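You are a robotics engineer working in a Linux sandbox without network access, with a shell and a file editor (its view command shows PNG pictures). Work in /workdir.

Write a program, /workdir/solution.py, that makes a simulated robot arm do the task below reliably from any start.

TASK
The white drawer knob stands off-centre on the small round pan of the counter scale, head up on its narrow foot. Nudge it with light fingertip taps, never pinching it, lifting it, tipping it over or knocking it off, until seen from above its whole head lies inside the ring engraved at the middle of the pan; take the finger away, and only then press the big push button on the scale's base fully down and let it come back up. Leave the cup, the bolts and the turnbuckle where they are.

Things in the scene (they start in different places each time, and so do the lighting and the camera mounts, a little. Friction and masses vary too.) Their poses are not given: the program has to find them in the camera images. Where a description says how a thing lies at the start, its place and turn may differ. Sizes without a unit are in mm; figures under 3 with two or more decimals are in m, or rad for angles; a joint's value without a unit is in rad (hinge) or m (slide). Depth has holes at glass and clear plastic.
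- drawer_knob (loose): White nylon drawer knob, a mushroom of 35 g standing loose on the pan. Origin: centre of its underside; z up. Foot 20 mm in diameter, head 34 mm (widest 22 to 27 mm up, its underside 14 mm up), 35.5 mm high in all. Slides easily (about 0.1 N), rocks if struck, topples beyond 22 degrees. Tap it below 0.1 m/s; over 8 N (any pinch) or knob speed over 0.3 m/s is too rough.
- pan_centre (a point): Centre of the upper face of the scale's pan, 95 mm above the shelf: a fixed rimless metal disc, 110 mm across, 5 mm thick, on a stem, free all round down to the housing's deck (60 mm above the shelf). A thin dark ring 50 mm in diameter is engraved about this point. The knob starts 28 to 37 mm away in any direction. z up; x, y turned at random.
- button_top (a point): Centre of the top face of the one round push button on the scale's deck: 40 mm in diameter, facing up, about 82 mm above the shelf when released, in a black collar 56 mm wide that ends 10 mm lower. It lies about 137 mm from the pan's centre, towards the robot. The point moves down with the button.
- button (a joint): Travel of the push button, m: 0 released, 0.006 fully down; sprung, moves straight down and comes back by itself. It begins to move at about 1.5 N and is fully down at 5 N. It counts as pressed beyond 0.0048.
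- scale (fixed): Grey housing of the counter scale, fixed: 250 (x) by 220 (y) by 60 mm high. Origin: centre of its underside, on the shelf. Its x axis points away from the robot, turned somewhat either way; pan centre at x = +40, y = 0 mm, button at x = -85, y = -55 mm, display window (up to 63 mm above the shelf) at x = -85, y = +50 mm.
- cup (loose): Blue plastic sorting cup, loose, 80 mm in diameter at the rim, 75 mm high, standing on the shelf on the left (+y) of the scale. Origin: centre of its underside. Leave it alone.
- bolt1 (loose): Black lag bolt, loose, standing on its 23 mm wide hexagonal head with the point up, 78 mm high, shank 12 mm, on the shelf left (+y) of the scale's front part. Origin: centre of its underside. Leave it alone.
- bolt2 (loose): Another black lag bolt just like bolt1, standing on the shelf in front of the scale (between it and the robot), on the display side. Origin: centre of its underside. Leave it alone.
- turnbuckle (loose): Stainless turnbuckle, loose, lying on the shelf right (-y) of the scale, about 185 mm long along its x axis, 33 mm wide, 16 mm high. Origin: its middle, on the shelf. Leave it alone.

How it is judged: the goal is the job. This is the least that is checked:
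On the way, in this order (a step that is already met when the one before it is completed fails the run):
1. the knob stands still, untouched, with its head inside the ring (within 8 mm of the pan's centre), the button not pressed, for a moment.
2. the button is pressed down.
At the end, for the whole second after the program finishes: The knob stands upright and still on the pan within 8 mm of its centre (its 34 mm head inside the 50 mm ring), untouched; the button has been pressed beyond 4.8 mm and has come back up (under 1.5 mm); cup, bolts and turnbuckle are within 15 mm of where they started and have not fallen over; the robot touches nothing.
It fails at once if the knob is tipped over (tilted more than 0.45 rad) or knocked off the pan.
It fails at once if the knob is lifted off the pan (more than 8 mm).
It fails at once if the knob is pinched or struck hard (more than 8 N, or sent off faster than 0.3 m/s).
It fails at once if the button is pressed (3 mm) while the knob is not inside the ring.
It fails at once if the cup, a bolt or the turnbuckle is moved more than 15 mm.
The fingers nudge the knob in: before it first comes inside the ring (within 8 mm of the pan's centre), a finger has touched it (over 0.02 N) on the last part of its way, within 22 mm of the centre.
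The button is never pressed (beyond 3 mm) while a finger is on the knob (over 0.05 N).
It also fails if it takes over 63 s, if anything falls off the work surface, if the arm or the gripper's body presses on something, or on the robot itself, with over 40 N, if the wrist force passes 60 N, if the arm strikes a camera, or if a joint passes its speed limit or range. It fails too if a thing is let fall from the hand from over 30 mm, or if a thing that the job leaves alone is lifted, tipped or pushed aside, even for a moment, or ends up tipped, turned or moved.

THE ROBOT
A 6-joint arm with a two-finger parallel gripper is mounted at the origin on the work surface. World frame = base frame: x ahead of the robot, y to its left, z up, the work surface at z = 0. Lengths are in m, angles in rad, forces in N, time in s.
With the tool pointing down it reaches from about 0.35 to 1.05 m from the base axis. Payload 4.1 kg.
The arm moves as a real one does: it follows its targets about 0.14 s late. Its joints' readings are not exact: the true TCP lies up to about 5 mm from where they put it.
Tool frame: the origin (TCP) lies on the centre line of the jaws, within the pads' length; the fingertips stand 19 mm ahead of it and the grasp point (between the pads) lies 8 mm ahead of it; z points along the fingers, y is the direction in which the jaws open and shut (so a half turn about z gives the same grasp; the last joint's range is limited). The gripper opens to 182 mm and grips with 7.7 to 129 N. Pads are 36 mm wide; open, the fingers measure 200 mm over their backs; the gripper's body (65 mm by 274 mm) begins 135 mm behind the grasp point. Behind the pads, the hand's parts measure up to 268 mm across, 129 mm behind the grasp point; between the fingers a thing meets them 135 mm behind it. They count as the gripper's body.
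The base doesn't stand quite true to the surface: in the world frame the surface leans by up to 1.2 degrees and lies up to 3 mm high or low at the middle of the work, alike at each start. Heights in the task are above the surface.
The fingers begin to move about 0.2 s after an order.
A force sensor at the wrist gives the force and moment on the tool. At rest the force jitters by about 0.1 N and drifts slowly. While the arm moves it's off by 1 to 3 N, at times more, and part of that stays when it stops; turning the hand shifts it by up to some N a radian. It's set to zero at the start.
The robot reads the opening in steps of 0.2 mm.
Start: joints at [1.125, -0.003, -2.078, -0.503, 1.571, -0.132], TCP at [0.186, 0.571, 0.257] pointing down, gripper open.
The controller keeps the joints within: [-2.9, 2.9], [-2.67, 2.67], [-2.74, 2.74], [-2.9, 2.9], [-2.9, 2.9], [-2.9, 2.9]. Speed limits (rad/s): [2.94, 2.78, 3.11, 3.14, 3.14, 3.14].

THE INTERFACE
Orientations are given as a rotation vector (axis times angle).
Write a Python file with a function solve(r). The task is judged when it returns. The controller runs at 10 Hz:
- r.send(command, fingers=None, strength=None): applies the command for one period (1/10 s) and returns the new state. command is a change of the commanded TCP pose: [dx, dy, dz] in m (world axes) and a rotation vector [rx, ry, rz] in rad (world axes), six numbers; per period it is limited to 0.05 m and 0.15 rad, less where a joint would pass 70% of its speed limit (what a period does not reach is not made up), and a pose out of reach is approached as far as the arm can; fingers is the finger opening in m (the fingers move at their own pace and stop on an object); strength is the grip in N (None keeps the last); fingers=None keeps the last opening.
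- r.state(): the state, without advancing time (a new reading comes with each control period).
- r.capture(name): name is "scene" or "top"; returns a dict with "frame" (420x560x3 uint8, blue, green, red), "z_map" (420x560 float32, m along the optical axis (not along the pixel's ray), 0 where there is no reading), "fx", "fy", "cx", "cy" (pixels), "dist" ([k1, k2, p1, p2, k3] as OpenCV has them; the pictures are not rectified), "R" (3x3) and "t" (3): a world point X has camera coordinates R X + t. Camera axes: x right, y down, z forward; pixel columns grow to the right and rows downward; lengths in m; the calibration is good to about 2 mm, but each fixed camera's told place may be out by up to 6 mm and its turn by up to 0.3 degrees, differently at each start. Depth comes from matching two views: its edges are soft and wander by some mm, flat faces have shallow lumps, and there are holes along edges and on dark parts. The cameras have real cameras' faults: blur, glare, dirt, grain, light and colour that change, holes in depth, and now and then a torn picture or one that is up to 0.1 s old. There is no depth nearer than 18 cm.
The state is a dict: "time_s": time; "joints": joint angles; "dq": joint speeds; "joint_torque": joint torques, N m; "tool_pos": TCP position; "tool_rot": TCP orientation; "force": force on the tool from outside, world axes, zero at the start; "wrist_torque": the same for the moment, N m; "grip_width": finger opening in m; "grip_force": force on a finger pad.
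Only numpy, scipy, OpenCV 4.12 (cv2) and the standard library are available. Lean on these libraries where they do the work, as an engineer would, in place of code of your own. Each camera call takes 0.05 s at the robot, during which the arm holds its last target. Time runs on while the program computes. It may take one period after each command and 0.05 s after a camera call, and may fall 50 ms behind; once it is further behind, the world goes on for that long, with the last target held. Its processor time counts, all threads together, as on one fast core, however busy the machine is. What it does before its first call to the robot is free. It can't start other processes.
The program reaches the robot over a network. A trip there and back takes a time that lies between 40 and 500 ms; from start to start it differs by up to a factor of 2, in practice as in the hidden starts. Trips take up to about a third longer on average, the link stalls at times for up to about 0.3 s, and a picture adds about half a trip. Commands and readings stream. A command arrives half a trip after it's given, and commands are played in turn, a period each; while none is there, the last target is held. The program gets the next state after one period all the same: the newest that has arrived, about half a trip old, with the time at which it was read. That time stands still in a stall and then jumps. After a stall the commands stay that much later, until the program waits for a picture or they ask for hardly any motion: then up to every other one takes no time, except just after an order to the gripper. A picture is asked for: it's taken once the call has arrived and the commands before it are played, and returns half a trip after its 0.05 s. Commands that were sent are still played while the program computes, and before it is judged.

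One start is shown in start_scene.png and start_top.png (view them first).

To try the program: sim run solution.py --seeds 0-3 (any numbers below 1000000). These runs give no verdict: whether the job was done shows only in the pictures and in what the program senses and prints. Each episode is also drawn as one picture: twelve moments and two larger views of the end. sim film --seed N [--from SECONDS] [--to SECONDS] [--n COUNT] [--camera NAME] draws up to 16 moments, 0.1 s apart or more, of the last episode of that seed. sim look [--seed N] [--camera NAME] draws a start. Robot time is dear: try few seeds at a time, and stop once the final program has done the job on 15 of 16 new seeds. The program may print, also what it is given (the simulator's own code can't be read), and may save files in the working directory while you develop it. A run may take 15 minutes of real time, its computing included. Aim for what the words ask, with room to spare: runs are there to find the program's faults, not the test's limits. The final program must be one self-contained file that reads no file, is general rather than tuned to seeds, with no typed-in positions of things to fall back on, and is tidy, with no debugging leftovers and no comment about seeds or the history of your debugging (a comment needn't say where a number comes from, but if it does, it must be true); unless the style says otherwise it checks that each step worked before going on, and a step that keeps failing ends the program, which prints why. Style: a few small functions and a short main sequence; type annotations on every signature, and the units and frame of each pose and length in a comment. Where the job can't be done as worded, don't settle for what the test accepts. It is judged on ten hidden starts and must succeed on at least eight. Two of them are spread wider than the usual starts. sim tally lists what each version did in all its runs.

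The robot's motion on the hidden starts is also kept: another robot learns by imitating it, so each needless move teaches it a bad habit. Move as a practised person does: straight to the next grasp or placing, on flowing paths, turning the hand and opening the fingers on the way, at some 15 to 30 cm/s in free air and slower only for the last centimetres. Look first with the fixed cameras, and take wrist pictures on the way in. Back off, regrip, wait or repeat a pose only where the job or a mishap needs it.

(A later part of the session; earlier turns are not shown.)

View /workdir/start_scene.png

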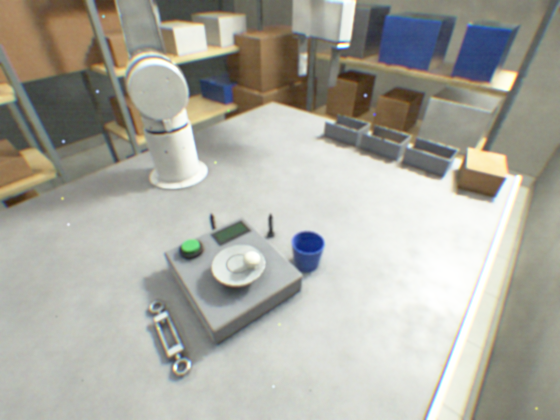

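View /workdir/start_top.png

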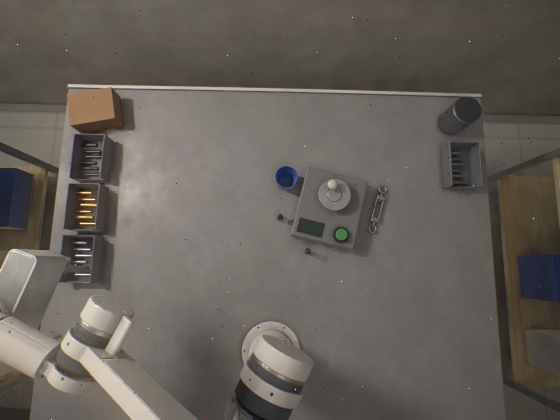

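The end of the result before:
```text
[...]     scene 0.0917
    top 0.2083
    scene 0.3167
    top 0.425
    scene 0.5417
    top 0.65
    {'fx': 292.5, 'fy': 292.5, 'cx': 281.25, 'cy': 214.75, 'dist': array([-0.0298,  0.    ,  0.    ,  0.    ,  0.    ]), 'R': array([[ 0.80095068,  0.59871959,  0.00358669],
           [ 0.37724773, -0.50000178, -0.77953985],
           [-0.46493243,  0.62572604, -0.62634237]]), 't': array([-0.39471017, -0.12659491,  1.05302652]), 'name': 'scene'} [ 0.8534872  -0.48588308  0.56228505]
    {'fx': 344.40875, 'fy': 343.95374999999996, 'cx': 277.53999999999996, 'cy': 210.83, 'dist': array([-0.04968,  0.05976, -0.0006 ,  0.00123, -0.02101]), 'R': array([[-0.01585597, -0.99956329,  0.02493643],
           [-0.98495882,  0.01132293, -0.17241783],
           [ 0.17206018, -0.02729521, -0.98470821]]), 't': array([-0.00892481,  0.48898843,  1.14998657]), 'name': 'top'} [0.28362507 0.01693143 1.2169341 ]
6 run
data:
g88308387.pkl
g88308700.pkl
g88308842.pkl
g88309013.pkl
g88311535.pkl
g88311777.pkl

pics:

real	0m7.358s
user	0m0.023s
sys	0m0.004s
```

```bash
cd /workdir; cat > dev/v.py <<'E'
import numpy as np, pickle, glob, cv2
def cloud(c):
    h,w=c['z_map'].shape
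    uv=np.stack(np.meshgrid(np.arange(w),np.arange(h)),-1).reshape(-1,1,2).astype(np.float32)
    K=np.array([[c['fx'],0,c['cx']],[0,c['fy'],c['cy']],[0,0,1]])
    n=cv2.undistortPoints(uv,K,c['dist']).reshape(h,w,2)
    P=np.dstack([n,np.ones((h,w))])*c['z_map'][...,None]
    return (P-c['t'])@c['R']
rows=[]
for f in sorted(glob.glob('data/g*.pkl')):
    caps=pickle.load(open(f,'rb')); row=[]
    for c in caps[:2]:
        P=cloud(c); hsv=cv2.cvtColor(c['frame'],cv2.COLOR_BGR2HSV)
        m=(P[...,2]>.088)&(P[...,2]<.14)&(P[...,0]>.35)&(P[...,0]<.85)&(abs(P[...,1])<.4)&(c['z_map']>0)
        n,l,st,ce=cv2.connectedComponentsWithStats(m.astype(np.uint8)); k=1+st[1:,4].argmax()
        u,v=ce[k].astype(int); print(f,c['name'],np.median(P[l==k],0))
        s=60 if c['name']=='scene' else 40
        row.append(cv2.resize(c['frame'][v-s:v+s,u-s:u+s],(480,480),interpolation=cv2.INTER_CUBIC))
        z=cv2.applyColorMap(np.clip((P[v-s:v+s,u-s:u+s,2]-.04)/.1*255,0,255).astype(np.uint8),cv2.COLORMAP_TURBO); z[c['z_map'][v-s:v+s,u-s:u+s]==0]=0
        row.append(cv2.resize(z,(480,480),interpolation=cv2.INTER_NEAREST))
    rows.append(np.hstack(row))
cv2.imwrite('pics/a.png',np.vstack(rows[:3]));cv2.imwrite('pics/b.png',np.vstack(rows[3:]))
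E
python3 dev/v.py; sim look --seed 1; ls pics
```

View /workdir/pics/a.png

View /workdir/pics/b.png

```text
data/g88308387.pkl scene [ 0.55817207 -0.16691989  0.09231211]
data/g88308387.pkl top [ 0.54492068 -0.16004625  0.09626397]
data/g88308700.pkl scene [0.69074458 0.17189956 0.08986287]
data/g88308700.pkl top [0.68987335 0.17504486 0.09194462]
data/g88308842.pkl scene [ 0.66288704 -0.10297075  0.09800308]
data/g88308842.pkl top [ 0.65831655 -0.09541565  0.09473179]
data/g88309013.pkl scene [0.61654997 0.0265614  0.09013403]
data/g88309013.pkl top [0.59862107 0.04004346 0.09333347]
data/g88311535.pkl scene [0.63877362 0.0111339  0.09553843]
data/g88311535.pkl top [0.61089188 0.0135892  0.10442777]
data/g88311777.pkl scene [ 0.68228007 -0.06786948  0.09103552]
data/g88311777.pkl top [ 0.67377194 -0.05746956  0.09126509]
picture: /workdir/pics/look_1.png
a.png
b.png
look_1.png
```

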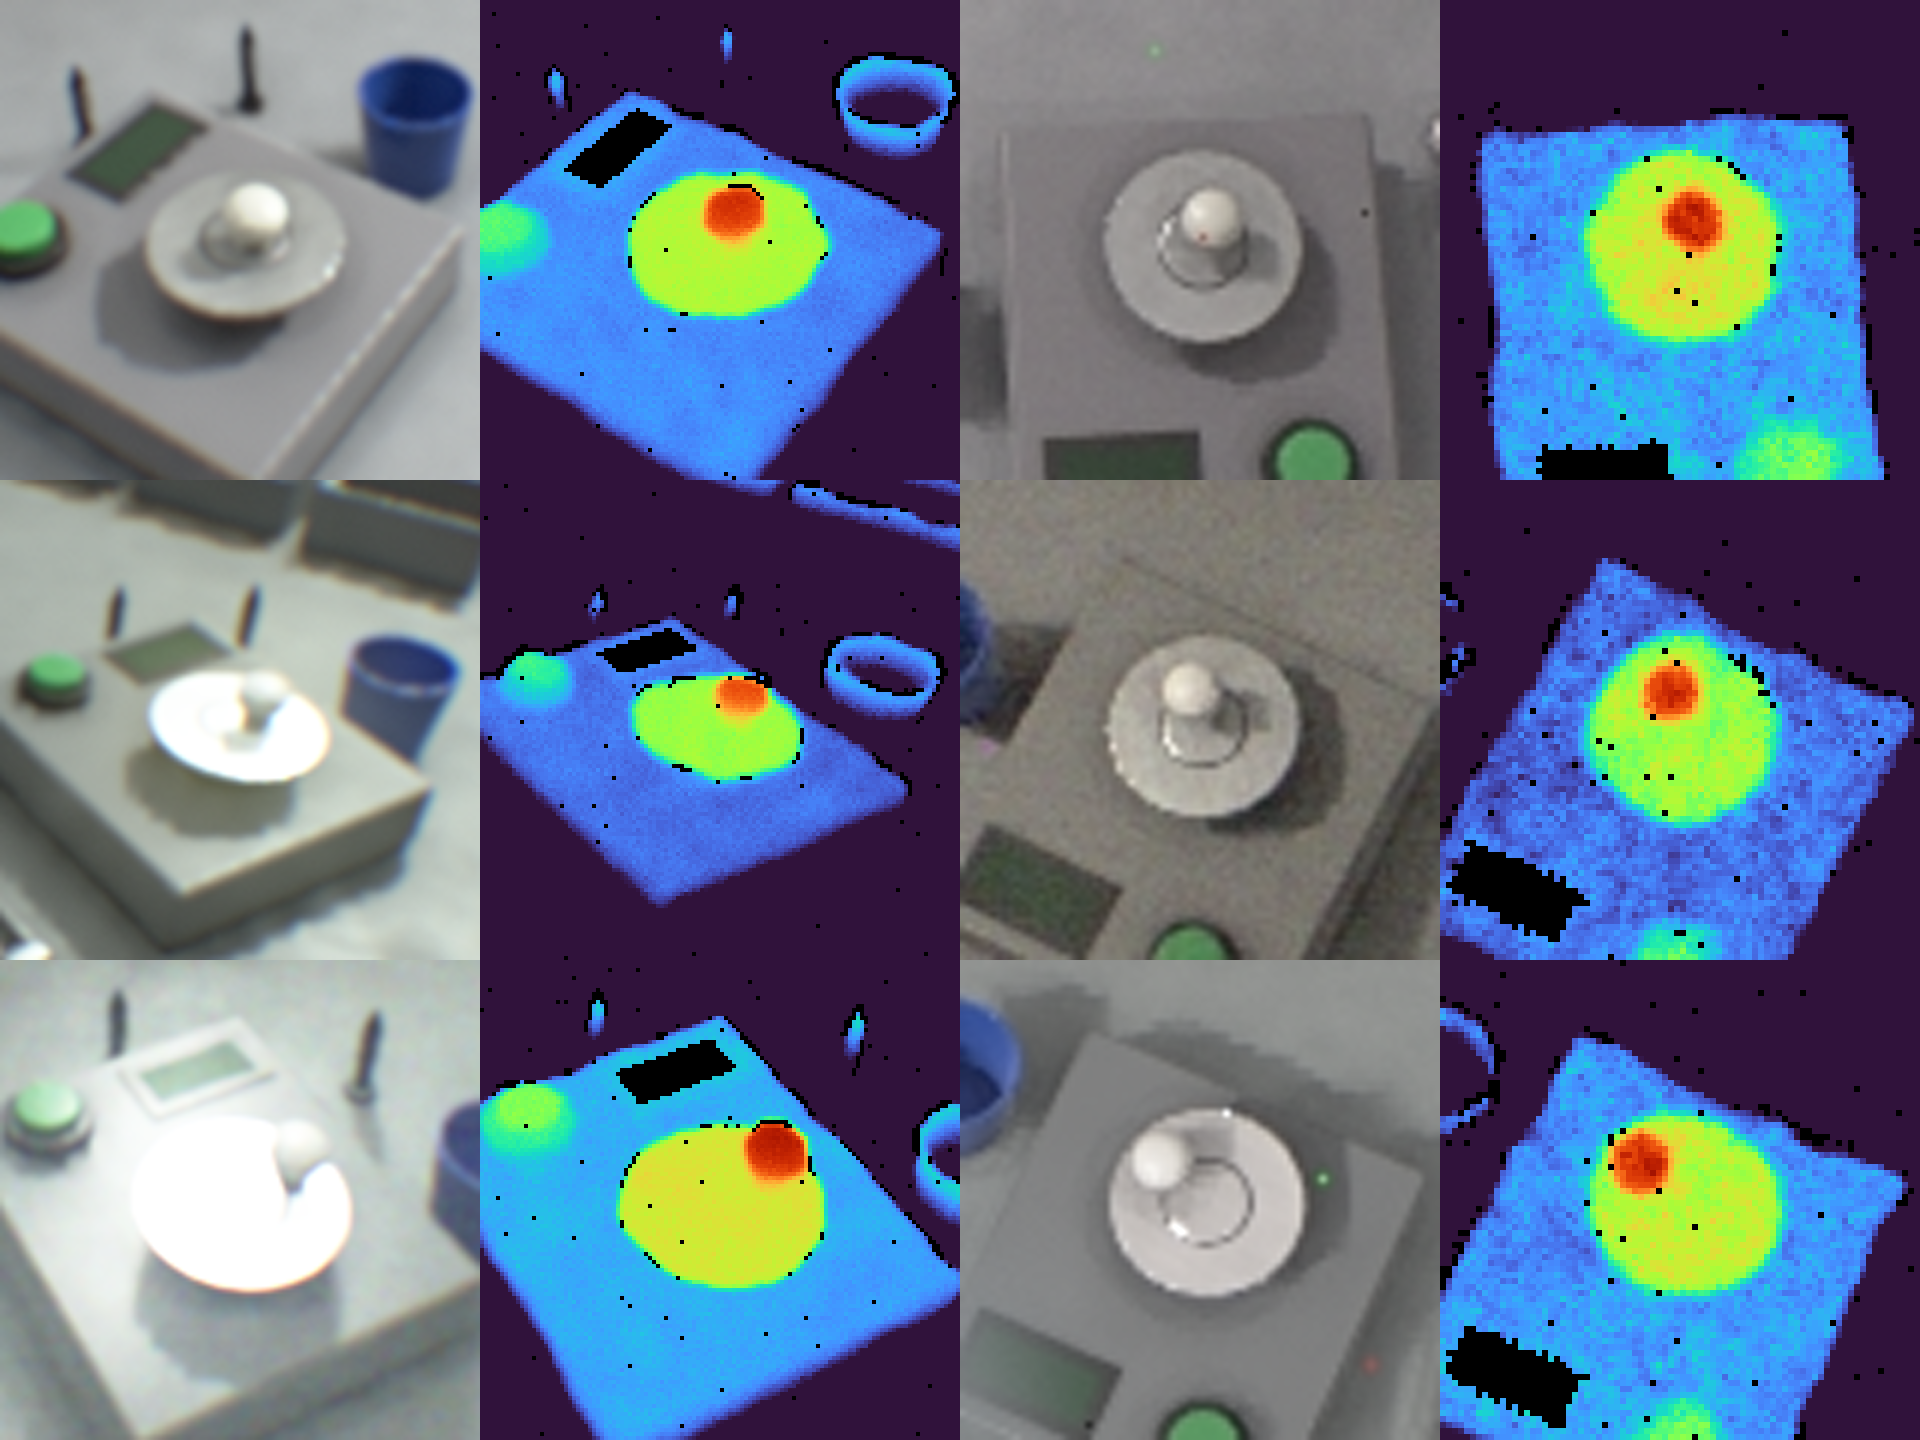

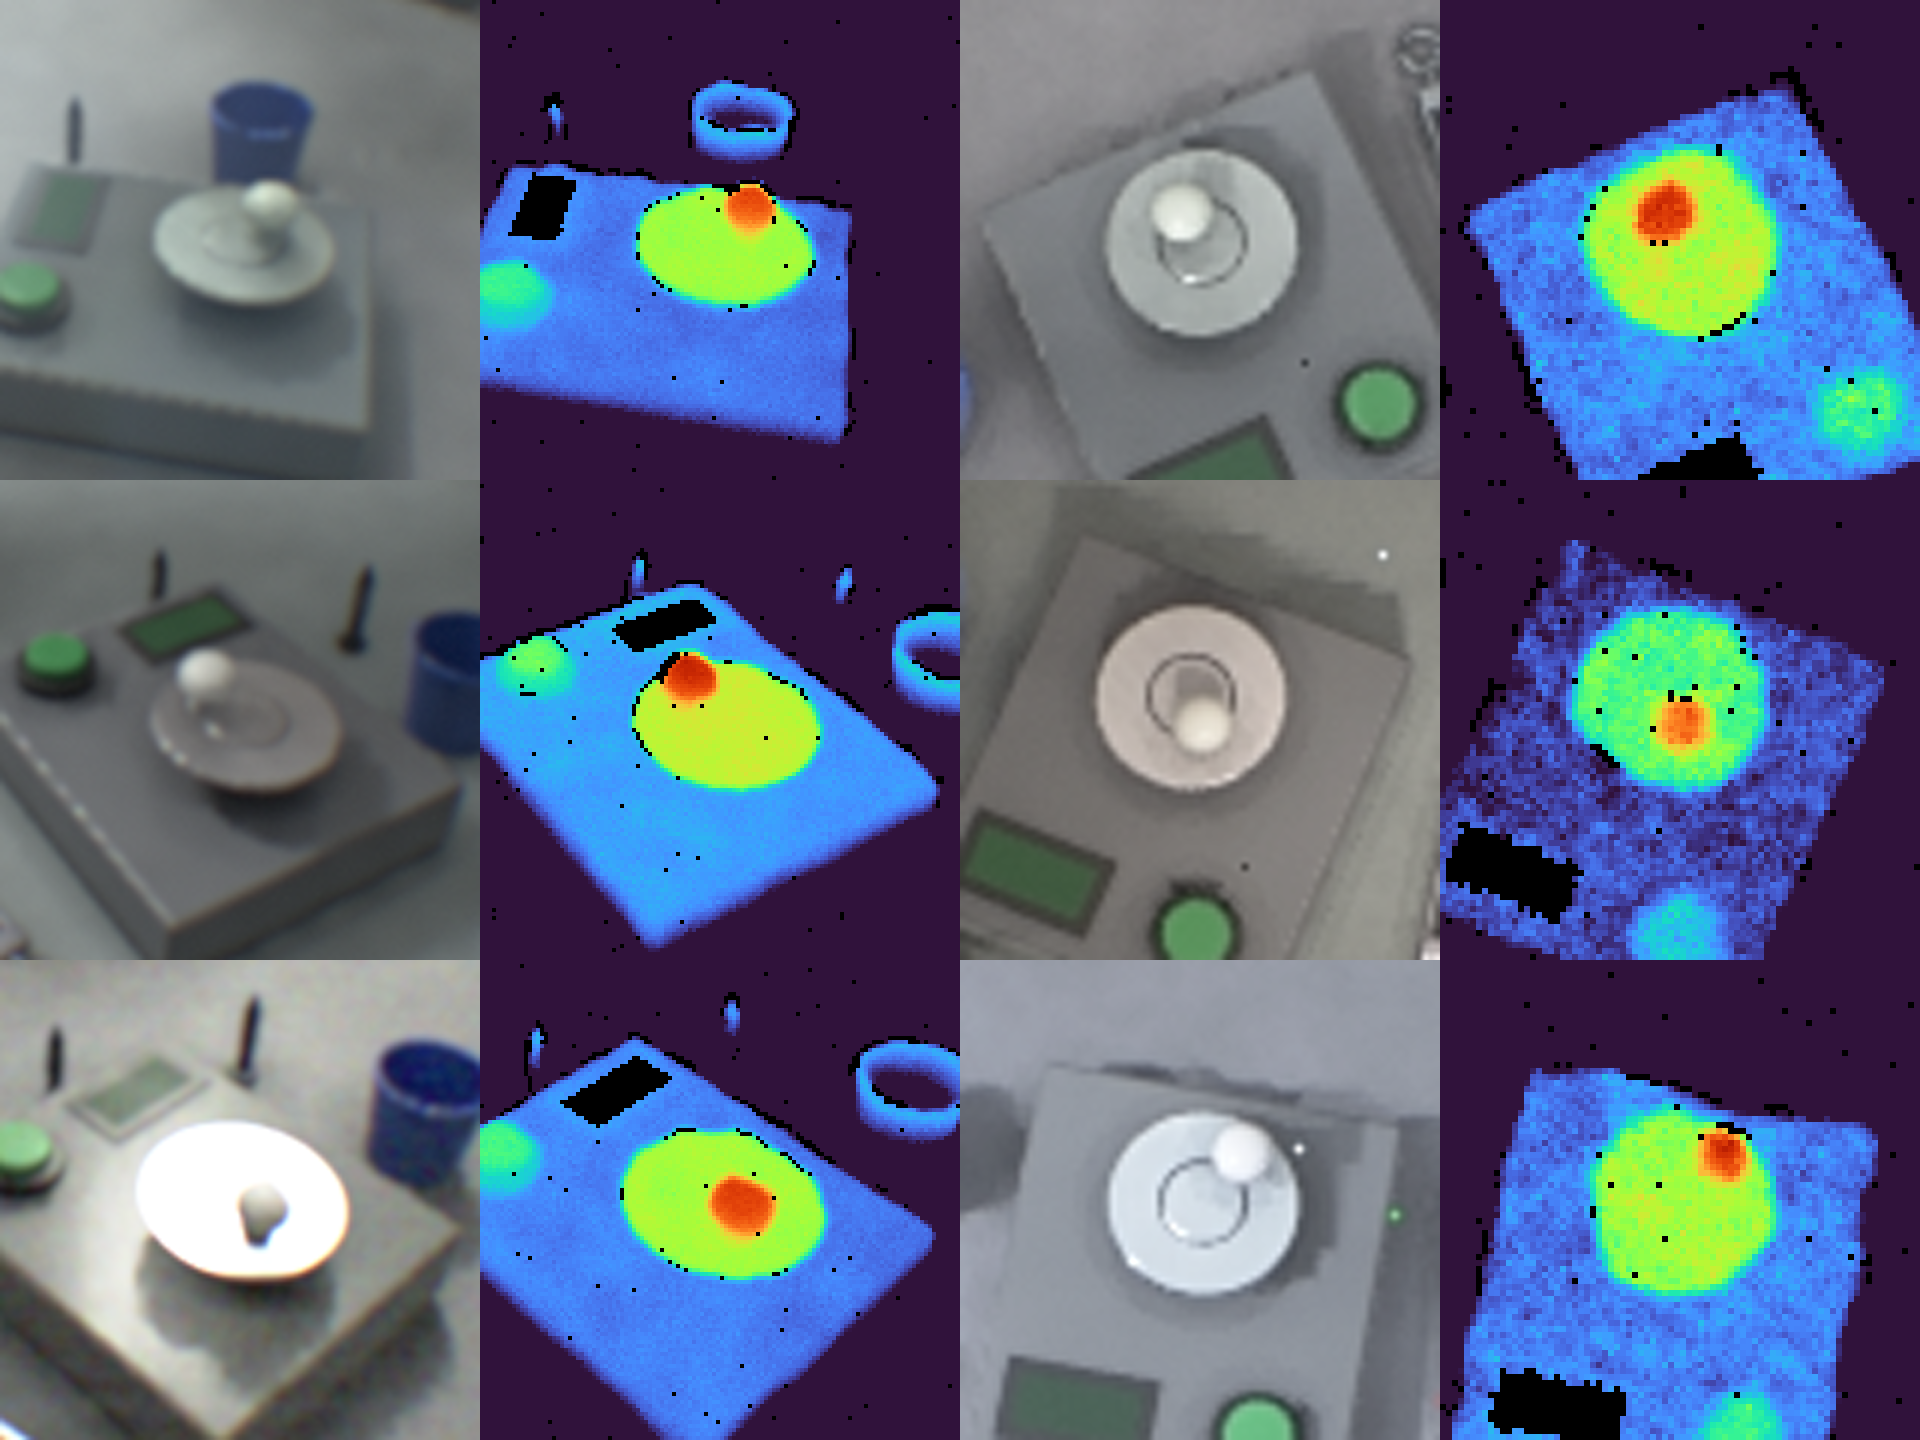

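```bash
cd /workdir; cat > dev/hand.py <<'E'
import numpy as np, pickle
from scipy.spatial.transform import Rotation as Rot
def solve(r):
    s=r.state(); p=s['tool_pos'].copy(); R=Rot.from_rotvec(s['tool_rot']); print(R.as_matrix())
    def go(q,yaw,n):
        nonlocal p,R
        Rn=Rot.from_euler('z',yaw)*Rot.from_euler('x',np.pi)
        w=(Rn*R.inv()).as_rotvec(); u=np.linspace(0,1,n+1); u=np.diff(u*u*(3-2*u))
        for d in u: s=r.send(np.r_[(q-p)*d,w*d],fingers=0.0,strength=20)
        for i in range(8):
            s=r.send(np.zeros(6)); print(round(s['time_s'],2),np.round((s['tool_pos']-q)*1e3,1),s['force'].round(2),s['grip_width'])
        print(s['joints'])
        p,R=q,Rn
    out=[]
    for yaw,n in((np.radians(38),40),(np.radians(-52),16)):
        go(np.array([.70,-.28,.27]),yaw,n)
        out.append((r.capture('scene'),r.capture('top'),r.state()))
    pickle.dump(out,open('/workdir/data/hand.pkl','wb'))
E
sim run dev/hand.py --seeds 1; python3 -c "
import pickle,cv2,numpy as np
o=pickle.load(open('data/hand.pkl','rb'))
cv2.imwrite('pics/a.png',cv2.resize(np.vstack([np.hstack([a['frame'],b['frame']]) for a,b,s in o]),None,fx=1.7,fy=1.7,interpolation=cv2.INTER_CUBIC))"
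```

View /workdir/pics/a.png

```text
seed 1: ran (9.08 s)
  peaks (forces smoothed over 0.04 s; joint_speed as a share of its limit): {'wrist_N': 1.33, 'joint_speed': 0.46}
  printed:
    [[ 3.09627510e-01  9.50857723e-01 -6.29292166e-04]
     [ 9.50856885e-01 -3.09628083e-01 -1.27820087e-03]
     [-1.41023370e-03 -2.02600636e-04 -9.99998985e-01]]
    4.07 [-2.4  2.2  0.6] [ 0.4   0.32 -0.05] 0.000434
    4.17 [-0.9  0.4  0.4] [-0.16  0.01 -0.25] 0.000434
    4.27 [-0.5  0.3  0.6] [-0.19  0.16 -0.06] 0.000434
    4.37 [-0.4  0.2  0.8] [-0.35  0.16  0.  ] 0.000434
    4.47 [-0.2  0.2  1. ] [-0.43  0.23 -0.32] 0.000434
    4.57 [-0.1  0.   1.2] [-0.31  0.21 -0.28] 0.000434
    4.67 [-0.   0.   1.2] [-0.41  0.01 -0.19] 0.000434
    4.77 [-0.1 -0.   0.6] [-0.24  0.44 -0.17] 0.000434
    [-0.48510645  0.30898485 -1.6757782  -0.41462023  1.57076466 -1.14823916]
    6.76 [0.2 0.5 0.4] [-0.62  0.32  0.28] 0.000434
    6.86 [0.2 0.5 0.4] [-0.48  1.18 -0.11] 0.000434
    6.96 [0.2 0.4 0.4] [-0.63  0.96  0.08] 0.000434
    7.06 [0.2 0.5 0.4] [-0.37  0.72 -0.05] 0.000434
    7.16 [0.2 0.5 0.4] [-0.36  0.63 -0.21] 0.000434
    7.27 [0.2 0.4 0.4] [-0.35  0.54  0.07] 0.000434
    7.36 [0.2 0.4 0.4] [-0.55  0.48  0.17] 0.000434
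    7.46 [0.2 0.5 0.4] [-0.4   0.47  0.22] 0.000434
    [-0.48509225  0.30934683 -1.67575372 -0.41453116  1.57242766  0.42319214]
seed 1 drawn, picture: /workdir/pics/film_7_1.png
1 run
```

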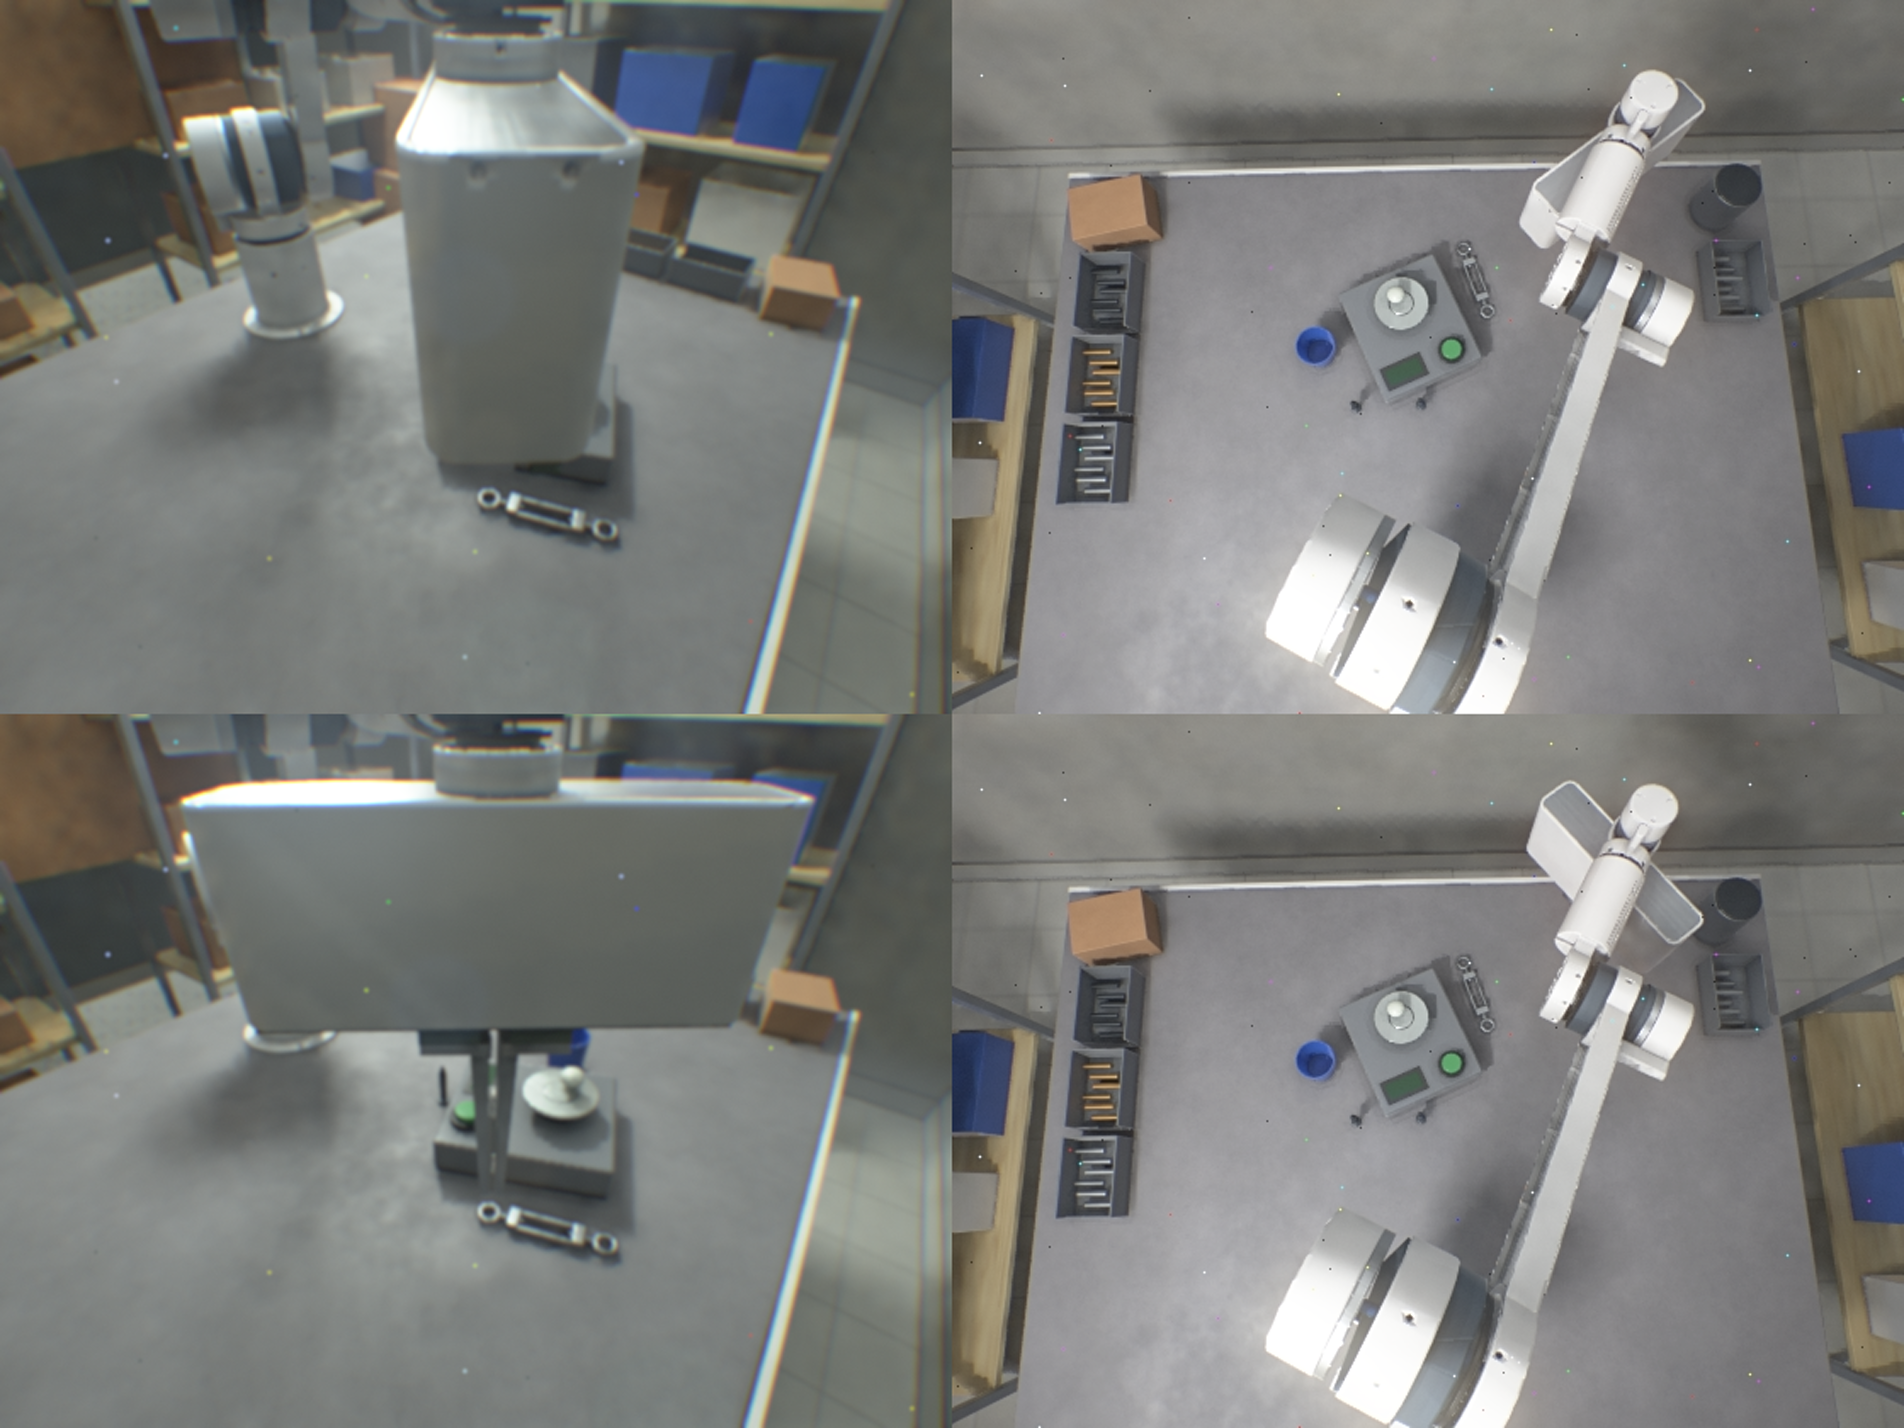

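```bash
cd /workdir; cat > dev/c.py <<'E'
import numpy as np, pickle, glob, cv2
from scipy.spatial.transform import Rotation as Rot
def cloud(c):
    h,w=c['z_map'].shape
    uv=np.stack(np.meshgrid(np.arange(w),np.arange(h)),-1).reshape(-1,1,2).astype(np.float32)
    K=np.array([[c['fx'],0,c['cx']],[0,c['fy'],c['cy']],[0,0,1]])
    n=cv2.undistortPoints(uv,K,c['dist']).reshape(h,w,2)
    P=np.dstack([n,np.ones((h,w))])*c['z_map'][...,None]
    return (P-c['t'])@c['R']
E
cat > dev/v2.py <<'E'
from c import *
o=pickle.load(open('data/hand.pkl','rb'))
c,_,s=o[1]; P=cloud(c)[c['z_map']>0]; Q=Rot.from_rotvec(s['tool_rot']).inv().apply(P-s['tool_pos'])*1e3
Q=Q[(abs(Q[:,0])<40)&(abs(Q[:,1])<40)]
for z in range(-100,30,5):
    q=Q[(Q[:,2]>z)&(Q[:,2]<z+5)]
    if len(q): print(z,len(q),np.percentile(q[:,0],[2,50,98]).round(1),np.percentile(q[:,1],[0,50,100]).round(1))
a=cv2.resize(c['frame'][180:300,230:350],(640,640),interpolation=cv2.INTER_CUBIC)
ims=[cv2.convertScaleAbs(a,alpha=1.8)]
for f in sorted(glob.glob('data/g*.pkl'))[:5]:
    caps=pickle.load(open(f,'rb')); Z=[]
    for c in caps[::2]:
        P=cloud(c);Z.append(np.clip((P[...,2]-.05)/.08*255,0,255).astype(np.uint8))
    m=(P[...,2]>.088)&(P[...,2]<.14)&(P[...,0]>.35)&(P[...,0]<.85)&(abs(P[...,1])<.4)&(c['z_map']>0)
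    n,l,st,ce=cv2.connectedComponentsWithStats(m.astype(np.uint8)); u,v=ce[1+st[1:,4].argmax()].astype(int)
    ims.append(cv2.resize(np.dstack(Z)[v-40:v+40,u-40:u+40],(640,640),interpolation=cv2.INTER_NEAREST))
cv2.imwrite('pics/a.png',np.vstack([np.hstack(ims[:3]),np.hstack(ims[3:])]))
E
python3 dev/v2.py
```

View /workdir/pics/a.png

View /workdir/pics/film_7_1.png

```text
-100 69 [-19.3  17.6  18.9] [-13.   -3.7  36.9]
-95 84 [-10.   17.4  18.8] [-13.1   1.9  38.5]
-90 81 [-30.3  17.4  18.8] [-15.7  -4.3  39.9]
-85 93 [-13.4  17.5  18.8] [-16.2  -4.   11.8]
-80 84 [-8.2 17.7 19.1] [-16.1  -4.1  11.9]
-75 69 [-20.5  17.8  19.3] [-17.7  -5.1  11.8]
-70 68 [-8.5 17.3 19.2] [-17.9  -3.7  11.8]
-65 61 [-21.6  17.8  18.9] [-15.3  -4.4   9.7]
-60 69 [-10.4  16.9  19. ] [-12.5  -0.1  12.7]
-55 113 [-12.8  15.2  18.8] [-14.7  -1.3   8.9]
-50 67 [-23.1  17.2  18.6] [-15.7  -2.3   8.9]
-45 52 [ 5.4 17.3 18.6] [-16.3  -1.3   7.8]
-40 57 [-30.4  17.   18.7] [-10.6  -1.3   9.8]
-35 55 [ 0.1 17.3 18.5] [-10.9  -0.3   9.8]
-30 52 [-13.5  17.4  18.4] [-9.9 -0.3  9.4]
-25 45 [14.1 17.6 19.1] [-11.5  -1.4   7.8]
-20 47 [-2.4 17.4 18.8] [-14.   -2.7   7.8]
-15 39 [14.2 17.1 18.2] [-10.5  -1.6   6.7]
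-10 43 [-7.  16.6 18.3] [-14.4   0.7   7.9]
-5 41 [ 5.1 16.5 18. ] [-9.7 -0.5  7.9]
0 34 [-16.2  16.5  17.9] [-6.9  0.6  8.4]
5 34 [-15.4  16.5  18.3] [-10.1  -1.3   8.4]
10 34 [-2.1 16.9 18.2] [-12.4  -0.7   6.8]
15 40 [-10.4  16.   17.9] [-13.    1.1   8.8]
20 18 [-14.   12.1  16.6] [-11.5  -4.    8.7]
25 2 [12.3 13.2 14. ] [-6.1 -2.3  1.5]
```

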